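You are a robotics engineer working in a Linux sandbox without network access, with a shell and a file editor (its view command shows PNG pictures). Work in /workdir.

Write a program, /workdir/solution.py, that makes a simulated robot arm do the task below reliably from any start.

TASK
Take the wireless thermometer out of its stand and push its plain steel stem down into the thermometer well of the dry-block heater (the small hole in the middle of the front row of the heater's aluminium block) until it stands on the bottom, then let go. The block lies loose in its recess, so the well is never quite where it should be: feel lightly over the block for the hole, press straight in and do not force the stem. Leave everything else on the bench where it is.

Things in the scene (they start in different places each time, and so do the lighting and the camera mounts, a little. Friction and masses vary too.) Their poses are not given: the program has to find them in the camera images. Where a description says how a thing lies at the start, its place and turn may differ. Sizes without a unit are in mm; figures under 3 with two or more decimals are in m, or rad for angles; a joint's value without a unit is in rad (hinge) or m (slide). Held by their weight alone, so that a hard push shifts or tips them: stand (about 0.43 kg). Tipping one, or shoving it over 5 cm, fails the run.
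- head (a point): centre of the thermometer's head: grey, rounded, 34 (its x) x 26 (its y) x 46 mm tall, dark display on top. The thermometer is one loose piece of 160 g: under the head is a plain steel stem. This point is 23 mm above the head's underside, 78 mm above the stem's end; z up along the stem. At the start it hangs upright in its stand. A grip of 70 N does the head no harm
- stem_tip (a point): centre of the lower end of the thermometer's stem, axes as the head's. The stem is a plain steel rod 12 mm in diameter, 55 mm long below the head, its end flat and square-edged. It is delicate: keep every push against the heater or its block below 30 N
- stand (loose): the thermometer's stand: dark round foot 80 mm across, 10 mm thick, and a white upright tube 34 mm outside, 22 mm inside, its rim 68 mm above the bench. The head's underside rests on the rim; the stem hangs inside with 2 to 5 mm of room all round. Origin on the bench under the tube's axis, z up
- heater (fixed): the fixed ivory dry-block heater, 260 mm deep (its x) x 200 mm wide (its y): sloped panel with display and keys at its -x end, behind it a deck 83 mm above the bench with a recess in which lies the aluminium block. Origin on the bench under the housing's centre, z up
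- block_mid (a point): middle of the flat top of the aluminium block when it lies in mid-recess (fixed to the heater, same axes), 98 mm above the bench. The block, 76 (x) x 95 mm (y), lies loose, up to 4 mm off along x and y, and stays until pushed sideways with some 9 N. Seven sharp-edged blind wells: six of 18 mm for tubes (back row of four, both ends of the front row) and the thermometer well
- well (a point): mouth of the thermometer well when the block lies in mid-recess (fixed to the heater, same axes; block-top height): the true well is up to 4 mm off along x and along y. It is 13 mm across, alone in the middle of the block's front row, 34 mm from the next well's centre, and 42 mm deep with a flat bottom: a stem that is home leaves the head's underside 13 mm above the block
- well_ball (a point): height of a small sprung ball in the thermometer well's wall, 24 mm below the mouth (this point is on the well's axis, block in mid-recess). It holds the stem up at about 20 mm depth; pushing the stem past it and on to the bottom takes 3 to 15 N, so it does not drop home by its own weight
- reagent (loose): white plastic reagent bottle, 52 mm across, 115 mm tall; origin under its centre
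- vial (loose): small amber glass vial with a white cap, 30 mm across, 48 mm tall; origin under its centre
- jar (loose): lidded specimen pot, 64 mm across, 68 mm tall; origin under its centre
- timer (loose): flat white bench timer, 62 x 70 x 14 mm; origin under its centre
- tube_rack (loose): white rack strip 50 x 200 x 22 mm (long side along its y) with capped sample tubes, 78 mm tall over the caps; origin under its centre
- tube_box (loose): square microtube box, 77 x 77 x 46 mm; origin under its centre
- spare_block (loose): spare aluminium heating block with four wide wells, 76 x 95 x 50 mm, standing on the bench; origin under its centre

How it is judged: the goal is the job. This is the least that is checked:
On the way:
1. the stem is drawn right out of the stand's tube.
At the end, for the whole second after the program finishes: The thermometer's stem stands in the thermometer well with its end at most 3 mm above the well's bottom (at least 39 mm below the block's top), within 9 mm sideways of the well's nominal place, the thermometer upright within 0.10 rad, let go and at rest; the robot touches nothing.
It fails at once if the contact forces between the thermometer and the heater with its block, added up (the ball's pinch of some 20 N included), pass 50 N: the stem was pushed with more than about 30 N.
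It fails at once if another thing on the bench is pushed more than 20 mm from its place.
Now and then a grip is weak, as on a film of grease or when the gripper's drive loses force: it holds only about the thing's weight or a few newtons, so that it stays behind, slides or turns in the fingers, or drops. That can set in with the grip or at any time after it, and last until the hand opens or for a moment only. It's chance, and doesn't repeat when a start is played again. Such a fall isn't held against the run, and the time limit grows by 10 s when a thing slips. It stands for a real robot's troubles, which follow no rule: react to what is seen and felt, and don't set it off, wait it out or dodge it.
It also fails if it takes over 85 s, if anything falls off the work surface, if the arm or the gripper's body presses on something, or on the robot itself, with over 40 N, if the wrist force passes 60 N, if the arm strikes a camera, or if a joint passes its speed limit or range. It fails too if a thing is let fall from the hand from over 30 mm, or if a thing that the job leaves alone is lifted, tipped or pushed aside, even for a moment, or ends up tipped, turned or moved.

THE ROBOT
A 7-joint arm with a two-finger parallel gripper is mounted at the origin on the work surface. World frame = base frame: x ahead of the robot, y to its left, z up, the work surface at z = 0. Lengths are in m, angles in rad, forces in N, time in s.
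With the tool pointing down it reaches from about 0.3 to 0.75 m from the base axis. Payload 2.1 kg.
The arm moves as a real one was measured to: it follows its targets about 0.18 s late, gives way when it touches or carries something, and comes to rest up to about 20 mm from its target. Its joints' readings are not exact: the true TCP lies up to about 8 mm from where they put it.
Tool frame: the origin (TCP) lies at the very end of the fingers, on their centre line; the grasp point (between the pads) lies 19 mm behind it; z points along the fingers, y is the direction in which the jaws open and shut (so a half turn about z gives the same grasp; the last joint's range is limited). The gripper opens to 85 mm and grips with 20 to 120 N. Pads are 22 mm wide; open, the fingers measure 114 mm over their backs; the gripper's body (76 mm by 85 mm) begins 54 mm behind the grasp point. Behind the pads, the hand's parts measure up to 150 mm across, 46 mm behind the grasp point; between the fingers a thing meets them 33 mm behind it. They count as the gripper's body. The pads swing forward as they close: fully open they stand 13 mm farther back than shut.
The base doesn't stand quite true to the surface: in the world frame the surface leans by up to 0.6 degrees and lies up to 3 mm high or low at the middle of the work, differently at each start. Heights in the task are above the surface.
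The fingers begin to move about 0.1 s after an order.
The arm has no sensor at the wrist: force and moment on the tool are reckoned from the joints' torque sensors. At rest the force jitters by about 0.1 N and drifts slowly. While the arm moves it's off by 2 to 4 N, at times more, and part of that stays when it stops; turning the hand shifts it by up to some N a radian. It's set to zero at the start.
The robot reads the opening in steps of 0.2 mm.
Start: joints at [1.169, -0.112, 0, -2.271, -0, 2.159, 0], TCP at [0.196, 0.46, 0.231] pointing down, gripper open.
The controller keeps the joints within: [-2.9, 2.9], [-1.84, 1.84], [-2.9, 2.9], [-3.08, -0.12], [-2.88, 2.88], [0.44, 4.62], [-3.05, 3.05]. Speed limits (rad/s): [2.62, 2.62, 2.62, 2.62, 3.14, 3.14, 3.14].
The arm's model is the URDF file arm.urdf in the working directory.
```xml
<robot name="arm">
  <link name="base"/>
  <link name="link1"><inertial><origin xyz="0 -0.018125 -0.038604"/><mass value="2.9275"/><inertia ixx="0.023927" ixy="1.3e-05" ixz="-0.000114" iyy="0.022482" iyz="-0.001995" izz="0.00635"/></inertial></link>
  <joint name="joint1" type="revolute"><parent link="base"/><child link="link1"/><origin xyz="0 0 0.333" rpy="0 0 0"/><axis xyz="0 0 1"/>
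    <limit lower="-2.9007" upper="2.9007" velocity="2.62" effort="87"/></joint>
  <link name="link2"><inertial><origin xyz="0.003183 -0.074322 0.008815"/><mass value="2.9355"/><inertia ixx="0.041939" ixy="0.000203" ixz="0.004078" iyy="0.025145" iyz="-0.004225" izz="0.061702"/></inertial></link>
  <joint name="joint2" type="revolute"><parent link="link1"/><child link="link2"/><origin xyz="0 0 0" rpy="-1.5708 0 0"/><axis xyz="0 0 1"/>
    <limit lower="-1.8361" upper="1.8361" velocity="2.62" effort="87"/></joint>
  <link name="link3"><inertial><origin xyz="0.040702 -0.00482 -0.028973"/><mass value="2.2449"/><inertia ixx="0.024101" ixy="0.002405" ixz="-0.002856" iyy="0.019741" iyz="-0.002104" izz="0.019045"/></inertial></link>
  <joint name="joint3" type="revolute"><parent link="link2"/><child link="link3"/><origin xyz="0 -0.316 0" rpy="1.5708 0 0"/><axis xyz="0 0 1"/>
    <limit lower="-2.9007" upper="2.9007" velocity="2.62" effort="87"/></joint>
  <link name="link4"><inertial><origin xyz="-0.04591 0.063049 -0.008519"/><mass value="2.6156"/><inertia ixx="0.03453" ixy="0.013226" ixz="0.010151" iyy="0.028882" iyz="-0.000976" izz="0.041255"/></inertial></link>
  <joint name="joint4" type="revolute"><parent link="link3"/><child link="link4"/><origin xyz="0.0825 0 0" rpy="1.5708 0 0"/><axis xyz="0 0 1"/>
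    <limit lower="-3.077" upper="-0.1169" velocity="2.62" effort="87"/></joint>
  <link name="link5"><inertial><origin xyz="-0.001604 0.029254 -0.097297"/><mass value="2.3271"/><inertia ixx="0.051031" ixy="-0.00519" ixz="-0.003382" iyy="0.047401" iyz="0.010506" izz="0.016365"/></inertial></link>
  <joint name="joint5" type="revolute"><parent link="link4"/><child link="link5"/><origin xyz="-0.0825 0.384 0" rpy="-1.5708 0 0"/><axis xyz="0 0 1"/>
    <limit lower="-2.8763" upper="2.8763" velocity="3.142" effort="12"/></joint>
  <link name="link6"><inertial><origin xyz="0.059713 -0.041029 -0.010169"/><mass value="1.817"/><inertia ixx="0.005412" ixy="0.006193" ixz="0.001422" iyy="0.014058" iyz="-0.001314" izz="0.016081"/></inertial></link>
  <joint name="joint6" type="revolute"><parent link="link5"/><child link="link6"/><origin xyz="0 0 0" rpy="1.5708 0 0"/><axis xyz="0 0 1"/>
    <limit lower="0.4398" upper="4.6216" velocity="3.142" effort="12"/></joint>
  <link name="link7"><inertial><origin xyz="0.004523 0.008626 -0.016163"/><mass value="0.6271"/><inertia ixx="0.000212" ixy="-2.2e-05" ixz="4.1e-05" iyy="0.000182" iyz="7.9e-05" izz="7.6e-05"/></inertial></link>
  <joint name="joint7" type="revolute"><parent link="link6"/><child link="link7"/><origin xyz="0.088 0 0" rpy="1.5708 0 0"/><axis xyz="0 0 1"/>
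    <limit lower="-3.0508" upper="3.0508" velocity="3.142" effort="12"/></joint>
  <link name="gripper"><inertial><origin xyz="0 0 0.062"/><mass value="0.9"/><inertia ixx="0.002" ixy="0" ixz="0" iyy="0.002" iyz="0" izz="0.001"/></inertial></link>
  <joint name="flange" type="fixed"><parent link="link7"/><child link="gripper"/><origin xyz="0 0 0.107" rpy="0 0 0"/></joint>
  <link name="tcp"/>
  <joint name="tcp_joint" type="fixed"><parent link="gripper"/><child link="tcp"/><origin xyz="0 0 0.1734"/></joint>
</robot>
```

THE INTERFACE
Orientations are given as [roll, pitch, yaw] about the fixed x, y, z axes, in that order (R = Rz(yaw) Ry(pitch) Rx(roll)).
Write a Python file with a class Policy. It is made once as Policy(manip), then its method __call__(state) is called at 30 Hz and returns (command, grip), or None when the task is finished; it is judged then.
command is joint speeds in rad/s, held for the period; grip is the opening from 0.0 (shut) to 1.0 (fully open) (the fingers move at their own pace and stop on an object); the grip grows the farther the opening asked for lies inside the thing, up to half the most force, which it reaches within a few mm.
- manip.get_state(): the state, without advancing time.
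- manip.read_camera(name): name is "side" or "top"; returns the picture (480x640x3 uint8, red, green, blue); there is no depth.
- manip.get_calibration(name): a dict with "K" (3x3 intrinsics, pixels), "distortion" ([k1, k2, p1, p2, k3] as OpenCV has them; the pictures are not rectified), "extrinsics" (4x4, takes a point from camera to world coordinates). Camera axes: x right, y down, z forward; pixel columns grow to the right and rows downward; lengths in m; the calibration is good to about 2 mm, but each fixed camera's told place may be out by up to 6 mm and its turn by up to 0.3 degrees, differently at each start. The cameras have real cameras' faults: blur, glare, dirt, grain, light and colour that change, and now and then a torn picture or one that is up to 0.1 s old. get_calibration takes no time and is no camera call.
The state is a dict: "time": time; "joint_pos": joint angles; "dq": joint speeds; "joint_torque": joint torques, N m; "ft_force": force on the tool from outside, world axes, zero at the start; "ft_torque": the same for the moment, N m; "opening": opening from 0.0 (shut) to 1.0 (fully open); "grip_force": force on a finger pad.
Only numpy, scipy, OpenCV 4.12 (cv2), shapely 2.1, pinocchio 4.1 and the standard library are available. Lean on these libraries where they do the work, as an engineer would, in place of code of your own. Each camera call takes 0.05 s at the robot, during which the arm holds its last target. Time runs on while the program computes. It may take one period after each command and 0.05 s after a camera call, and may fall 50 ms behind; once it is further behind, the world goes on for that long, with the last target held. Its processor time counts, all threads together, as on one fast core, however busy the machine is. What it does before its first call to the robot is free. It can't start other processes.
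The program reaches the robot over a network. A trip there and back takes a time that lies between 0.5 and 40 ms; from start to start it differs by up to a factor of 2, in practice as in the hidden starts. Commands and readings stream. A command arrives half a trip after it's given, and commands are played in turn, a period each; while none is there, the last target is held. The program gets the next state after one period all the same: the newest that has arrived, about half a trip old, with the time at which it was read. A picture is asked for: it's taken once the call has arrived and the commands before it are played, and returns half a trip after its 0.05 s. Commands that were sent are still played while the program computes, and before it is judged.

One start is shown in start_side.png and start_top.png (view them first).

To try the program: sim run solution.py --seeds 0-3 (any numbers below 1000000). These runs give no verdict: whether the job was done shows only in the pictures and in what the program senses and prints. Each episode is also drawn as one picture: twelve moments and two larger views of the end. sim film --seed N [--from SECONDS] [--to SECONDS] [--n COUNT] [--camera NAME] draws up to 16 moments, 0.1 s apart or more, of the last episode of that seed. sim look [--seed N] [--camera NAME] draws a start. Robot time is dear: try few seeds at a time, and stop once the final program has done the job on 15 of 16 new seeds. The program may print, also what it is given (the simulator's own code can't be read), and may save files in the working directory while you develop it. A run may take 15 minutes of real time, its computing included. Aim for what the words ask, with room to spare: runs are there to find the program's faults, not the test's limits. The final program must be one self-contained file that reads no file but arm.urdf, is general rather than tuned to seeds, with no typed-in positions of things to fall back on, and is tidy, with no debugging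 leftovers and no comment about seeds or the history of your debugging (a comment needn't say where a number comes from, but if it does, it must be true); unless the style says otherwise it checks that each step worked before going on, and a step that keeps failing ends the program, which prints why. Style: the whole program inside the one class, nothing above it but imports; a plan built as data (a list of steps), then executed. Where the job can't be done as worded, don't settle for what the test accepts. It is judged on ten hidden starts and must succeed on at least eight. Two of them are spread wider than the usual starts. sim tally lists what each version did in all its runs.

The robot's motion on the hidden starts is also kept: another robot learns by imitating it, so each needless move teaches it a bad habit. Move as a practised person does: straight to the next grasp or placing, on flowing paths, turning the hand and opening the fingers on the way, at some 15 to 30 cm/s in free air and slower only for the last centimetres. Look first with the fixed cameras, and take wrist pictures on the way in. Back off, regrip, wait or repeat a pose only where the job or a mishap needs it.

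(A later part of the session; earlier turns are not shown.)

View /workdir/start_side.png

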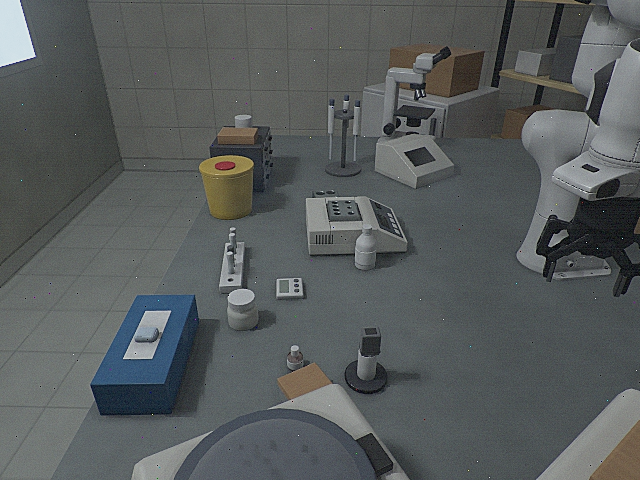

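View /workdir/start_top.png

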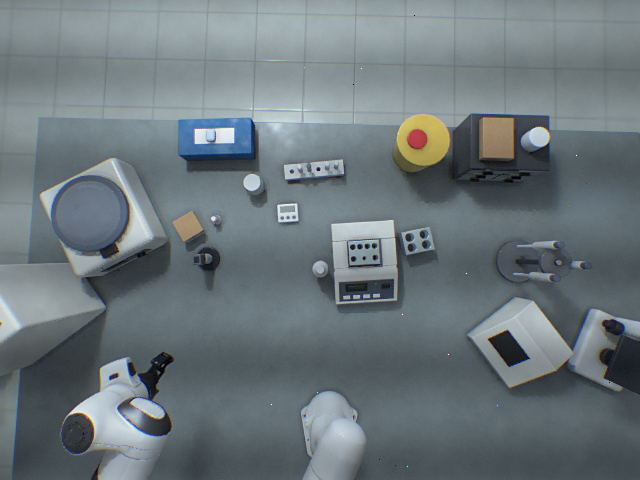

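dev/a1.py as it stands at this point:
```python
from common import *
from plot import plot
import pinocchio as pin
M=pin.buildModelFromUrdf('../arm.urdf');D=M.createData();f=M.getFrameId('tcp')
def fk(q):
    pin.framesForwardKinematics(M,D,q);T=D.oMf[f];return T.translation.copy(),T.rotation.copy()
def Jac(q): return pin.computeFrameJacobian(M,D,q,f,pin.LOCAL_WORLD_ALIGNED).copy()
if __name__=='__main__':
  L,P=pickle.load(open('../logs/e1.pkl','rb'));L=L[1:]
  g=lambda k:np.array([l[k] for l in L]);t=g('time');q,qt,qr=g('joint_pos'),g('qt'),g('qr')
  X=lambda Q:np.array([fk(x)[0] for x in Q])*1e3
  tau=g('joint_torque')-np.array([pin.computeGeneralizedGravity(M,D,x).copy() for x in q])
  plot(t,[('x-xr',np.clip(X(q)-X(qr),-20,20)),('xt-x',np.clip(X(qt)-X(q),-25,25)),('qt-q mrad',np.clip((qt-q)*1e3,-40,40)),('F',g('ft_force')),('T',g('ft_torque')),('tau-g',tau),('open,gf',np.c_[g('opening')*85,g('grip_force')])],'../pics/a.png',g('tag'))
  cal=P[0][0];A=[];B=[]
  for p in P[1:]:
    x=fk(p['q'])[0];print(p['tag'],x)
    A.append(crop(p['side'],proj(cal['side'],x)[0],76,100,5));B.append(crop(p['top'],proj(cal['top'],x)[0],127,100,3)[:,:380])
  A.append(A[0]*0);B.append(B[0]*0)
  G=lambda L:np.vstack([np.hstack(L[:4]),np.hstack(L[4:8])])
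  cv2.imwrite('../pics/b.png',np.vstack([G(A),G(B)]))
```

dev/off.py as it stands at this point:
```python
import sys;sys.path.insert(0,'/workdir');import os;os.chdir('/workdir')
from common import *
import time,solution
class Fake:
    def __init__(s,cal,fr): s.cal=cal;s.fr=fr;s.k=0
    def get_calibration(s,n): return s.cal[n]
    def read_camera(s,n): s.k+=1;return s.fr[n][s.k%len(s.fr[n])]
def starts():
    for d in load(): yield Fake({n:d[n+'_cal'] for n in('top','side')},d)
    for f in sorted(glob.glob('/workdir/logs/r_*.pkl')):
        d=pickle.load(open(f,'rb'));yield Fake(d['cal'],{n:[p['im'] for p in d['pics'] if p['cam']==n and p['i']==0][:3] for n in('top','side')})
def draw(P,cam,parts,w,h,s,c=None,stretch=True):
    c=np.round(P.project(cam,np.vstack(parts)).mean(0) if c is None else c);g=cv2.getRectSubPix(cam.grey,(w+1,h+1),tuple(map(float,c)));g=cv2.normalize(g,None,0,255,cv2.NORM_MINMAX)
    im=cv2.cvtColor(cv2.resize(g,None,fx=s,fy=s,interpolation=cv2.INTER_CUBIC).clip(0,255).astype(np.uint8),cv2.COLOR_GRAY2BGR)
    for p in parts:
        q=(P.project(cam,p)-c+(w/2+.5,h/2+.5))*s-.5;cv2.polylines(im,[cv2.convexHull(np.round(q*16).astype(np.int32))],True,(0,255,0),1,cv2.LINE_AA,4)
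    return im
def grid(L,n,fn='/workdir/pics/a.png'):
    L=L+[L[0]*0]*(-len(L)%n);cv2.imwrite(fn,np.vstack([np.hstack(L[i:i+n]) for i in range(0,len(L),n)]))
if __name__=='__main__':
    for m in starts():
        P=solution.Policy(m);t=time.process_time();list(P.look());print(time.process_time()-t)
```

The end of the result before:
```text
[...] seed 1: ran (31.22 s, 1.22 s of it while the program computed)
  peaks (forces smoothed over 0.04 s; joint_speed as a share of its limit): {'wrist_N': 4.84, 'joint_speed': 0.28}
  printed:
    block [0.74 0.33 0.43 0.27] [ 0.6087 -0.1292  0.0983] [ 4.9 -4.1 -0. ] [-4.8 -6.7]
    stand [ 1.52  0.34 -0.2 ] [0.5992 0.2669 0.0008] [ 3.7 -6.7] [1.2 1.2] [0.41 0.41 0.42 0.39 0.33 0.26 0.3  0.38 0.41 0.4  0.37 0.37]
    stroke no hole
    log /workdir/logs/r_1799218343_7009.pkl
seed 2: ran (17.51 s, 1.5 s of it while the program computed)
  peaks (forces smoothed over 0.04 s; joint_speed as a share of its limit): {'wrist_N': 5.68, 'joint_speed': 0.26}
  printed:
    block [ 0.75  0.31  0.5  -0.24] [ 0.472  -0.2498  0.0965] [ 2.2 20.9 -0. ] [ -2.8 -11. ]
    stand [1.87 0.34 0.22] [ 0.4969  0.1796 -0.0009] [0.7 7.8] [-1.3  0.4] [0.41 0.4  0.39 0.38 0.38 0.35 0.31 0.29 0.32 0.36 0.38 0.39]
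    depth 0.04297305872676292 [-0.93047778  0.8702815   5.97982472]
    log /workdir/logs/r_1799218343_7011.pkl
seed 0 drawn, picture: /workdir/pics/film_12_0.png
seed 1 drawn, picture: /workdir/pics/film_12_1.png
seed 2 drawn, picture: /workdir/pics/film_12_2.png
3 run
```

```bash
cd /workdir/dev; cat > lg.py <<'E'
from a1 import *
import sys
def get(key): return pickle.load(open(sorted(glob.glob('/workdir/logs/r_*%s*.pkl'%key))[-1],'rb'))
def tips(L,k='joint_pos'):
    T=[]
    for l in L:
        p,R=fk(l[k]);T.append(np.r_[np.c_[R,p],[[0,0,0,1]]]@l['tool'])
    return np.array(T)
def show(key,fn,t0=None,t1=99):
    d=get(key);L=d['log'];tags=[l['tag'] for l in L]
    if t0 is None: t0=L[tags.index('aim' if 'aim' in tags else 'feel')]['time']-.6
    L=[l for l in L if t0<=l['time']<=t1];g=lambda k:np.array([l[k] for l in L]);T=tips(L);Tr=tips(L,'qr');X=(T[:,:3,3]-d['keep']['well'])*1e3;s=(d['keep'].get('surface',.098)-d['keep']['well'][2])*1e3
    plot(g('time'),[('xy',X[:,:2].clip(-25,25)),('z',(X[:,2]-s).clip(-50,30)),('z',(X[:,2]-s).clip(-3.5,1)),('err',((T-Tr)[:,:3,3]*1e3).clip(-6,6)),('rot',np.array([pin.log3(t[:3,:3]) for t in T]).clip(-.3,.3)*57.3),('F',g('F')),('open/gf',np.c_[g('opening')*85,g('grip_force')])],fn,g('tag'),H=200)
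if __name__=='__main__': show(sys.argv[1],'../pics/%s.png'%sys.argv[2],*map(float,sys.argv[3:]))
E
python3 lg.py 7012 a; python3 lg.py 7009 b; python3 lg.py 7011 c 0
```

View /workdir/pics/a.png

View /workdir/pics/b.png

View /workdir/pics/c.png

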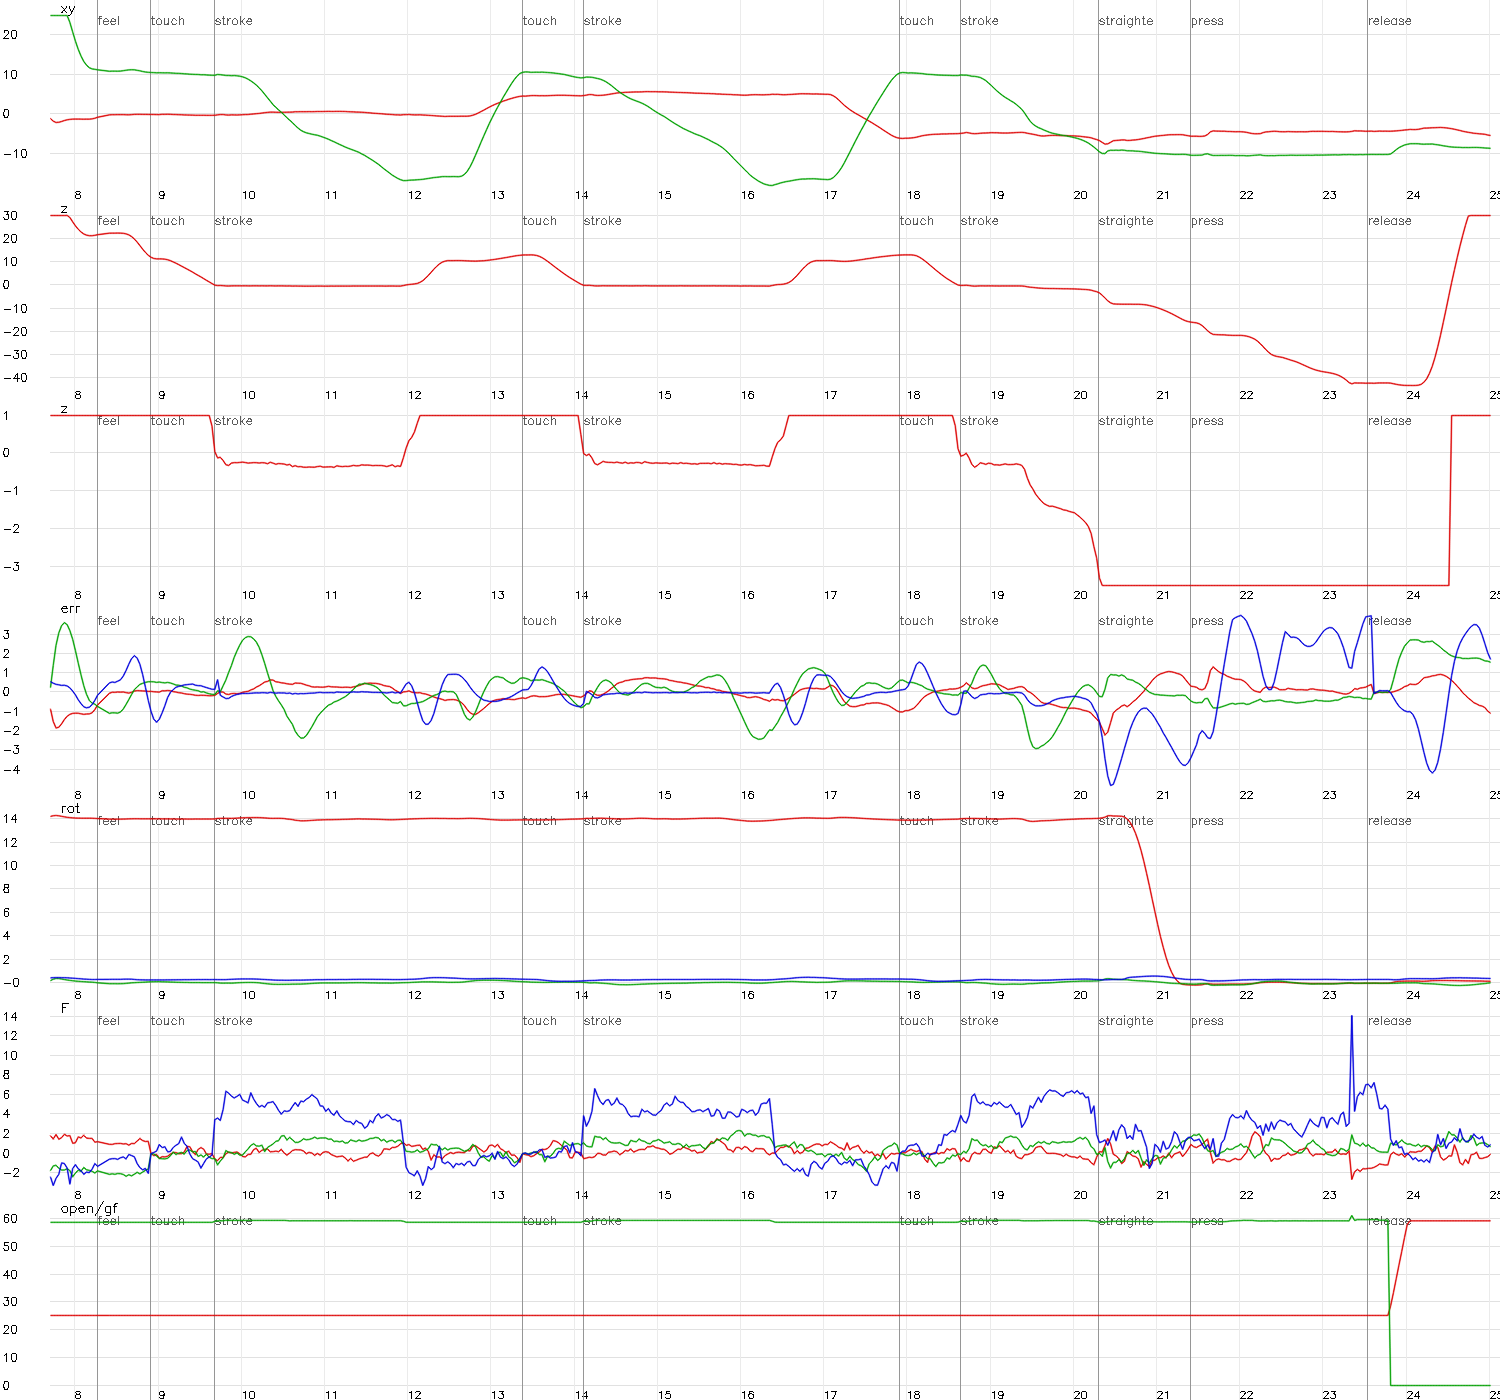

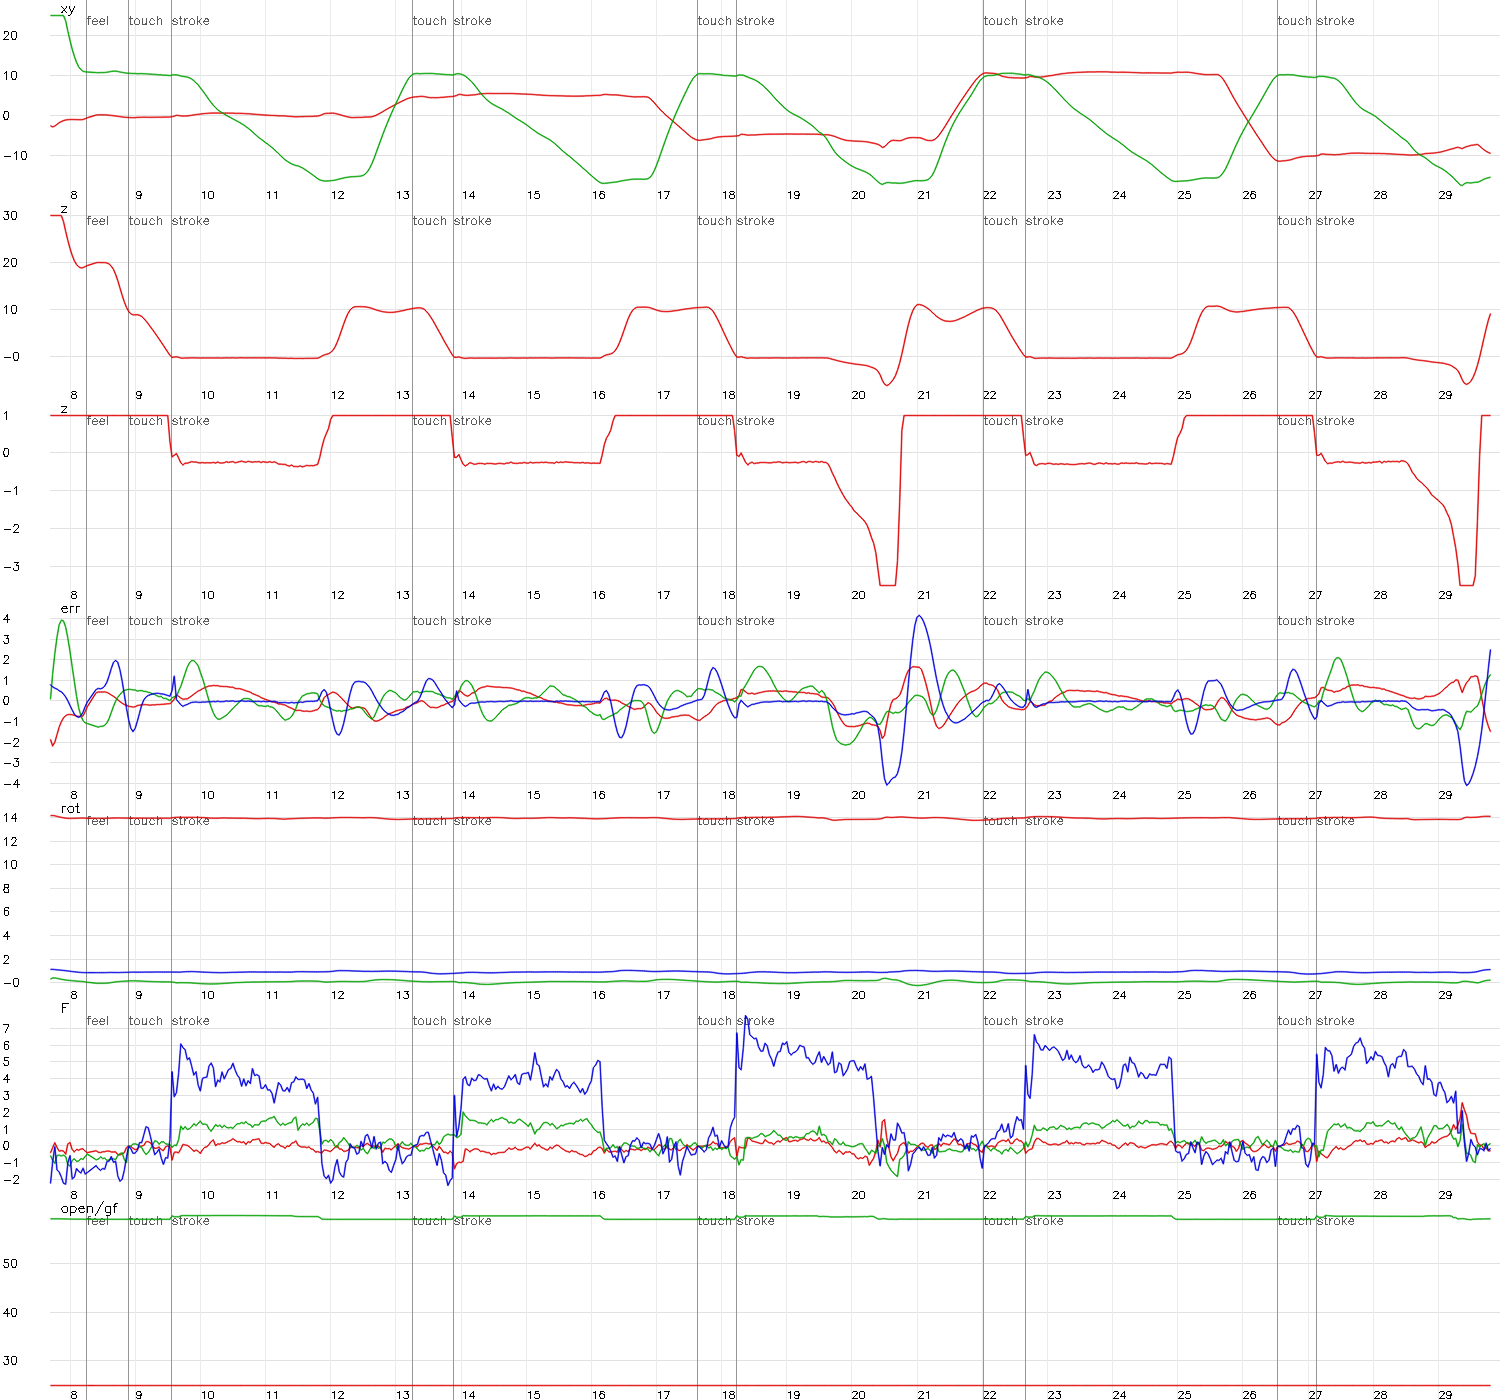

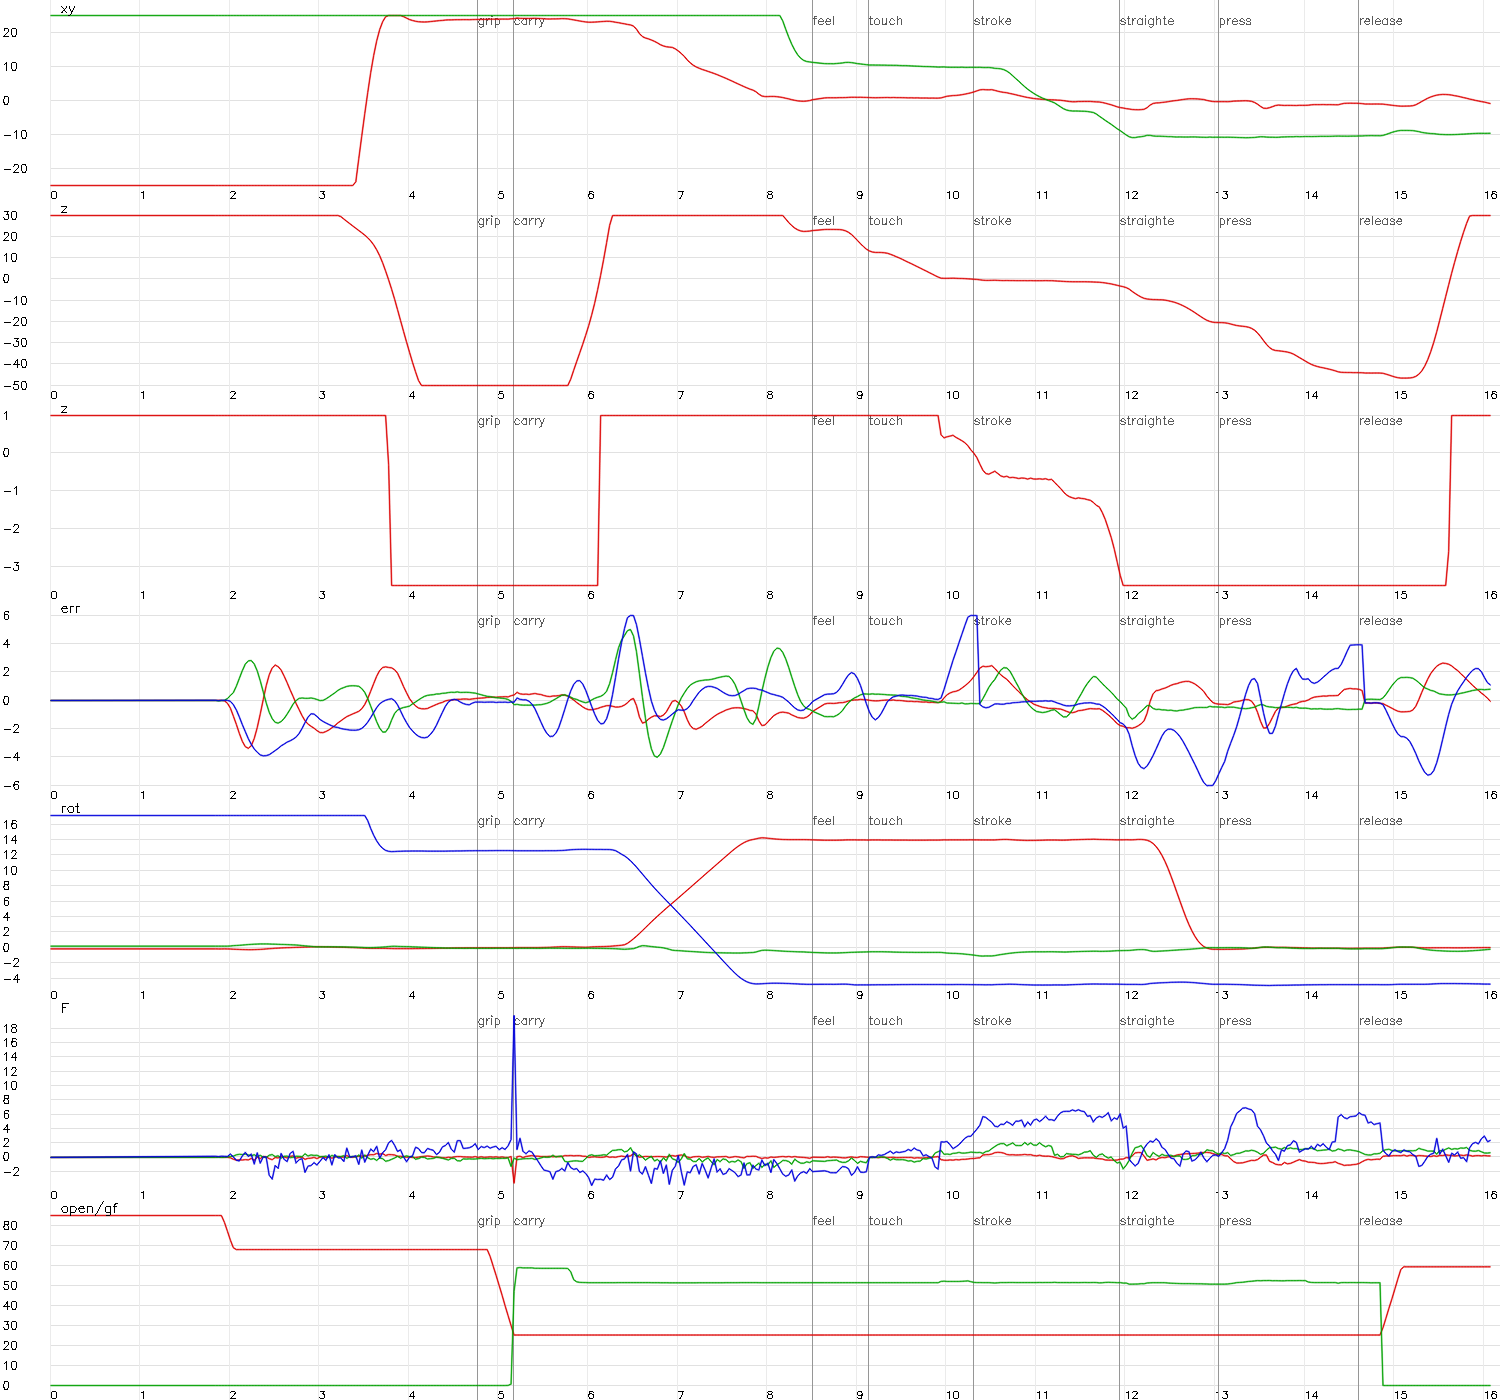

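```bash
cd /workdir/dev; cat > h1.py <<'E'
from lg import *
from off import *
A=[]
for f in sorted(glob.glob('/workdir/logs/r_*.pkl')):
    d=pickle.load(open(f,'rb'));K=d['keep']
    fr={n:[p['im'] for p in d['pics'] if p['cam']==n and p['i']==0] for n in('top','side')};m=Fake(d['cal'],fr);P=solution.Policy(m);list(P.look())
    aim=[p for p in d['pics'] if p['step']=='aim'];m.fr['side']=[p['im'] for p in aim];P.shoot(P.side,2);T=P.pose(aim[0]['st']['joint_pos']);c=P.project(P.side,T.act(np.array([0,0,.06])))
    parts=[x@T.rotation.T+T.translation for x in[P.disc(.006,0,.055),P.slab(.017,.013,.055,.101),P.slab(.011,.001,.069,.107)+(0,.02,0)]]
    A.append(draw(P,P.side,[],40,80,9,c));A.append(draw(P,P.side,parts,40,80,9,c))
    for cam in(P.side,P.top):
        m.fr[cam.name]=[[p['im'] for p in d['pics'] if p['cam']==cam.name][-1]];P.shoot(cam,1);A.append(draw(P,cam,[],40,80,9,P.project(cam,P.well+(0,0,.04))))
grid(A[0::4]+A[1:2]+A[2::4]+A[5:6],4)
E
python3 h1.py >/dev/null
```

View /workdir/pics/a.png

View /workdir/pics/film_12_0.png

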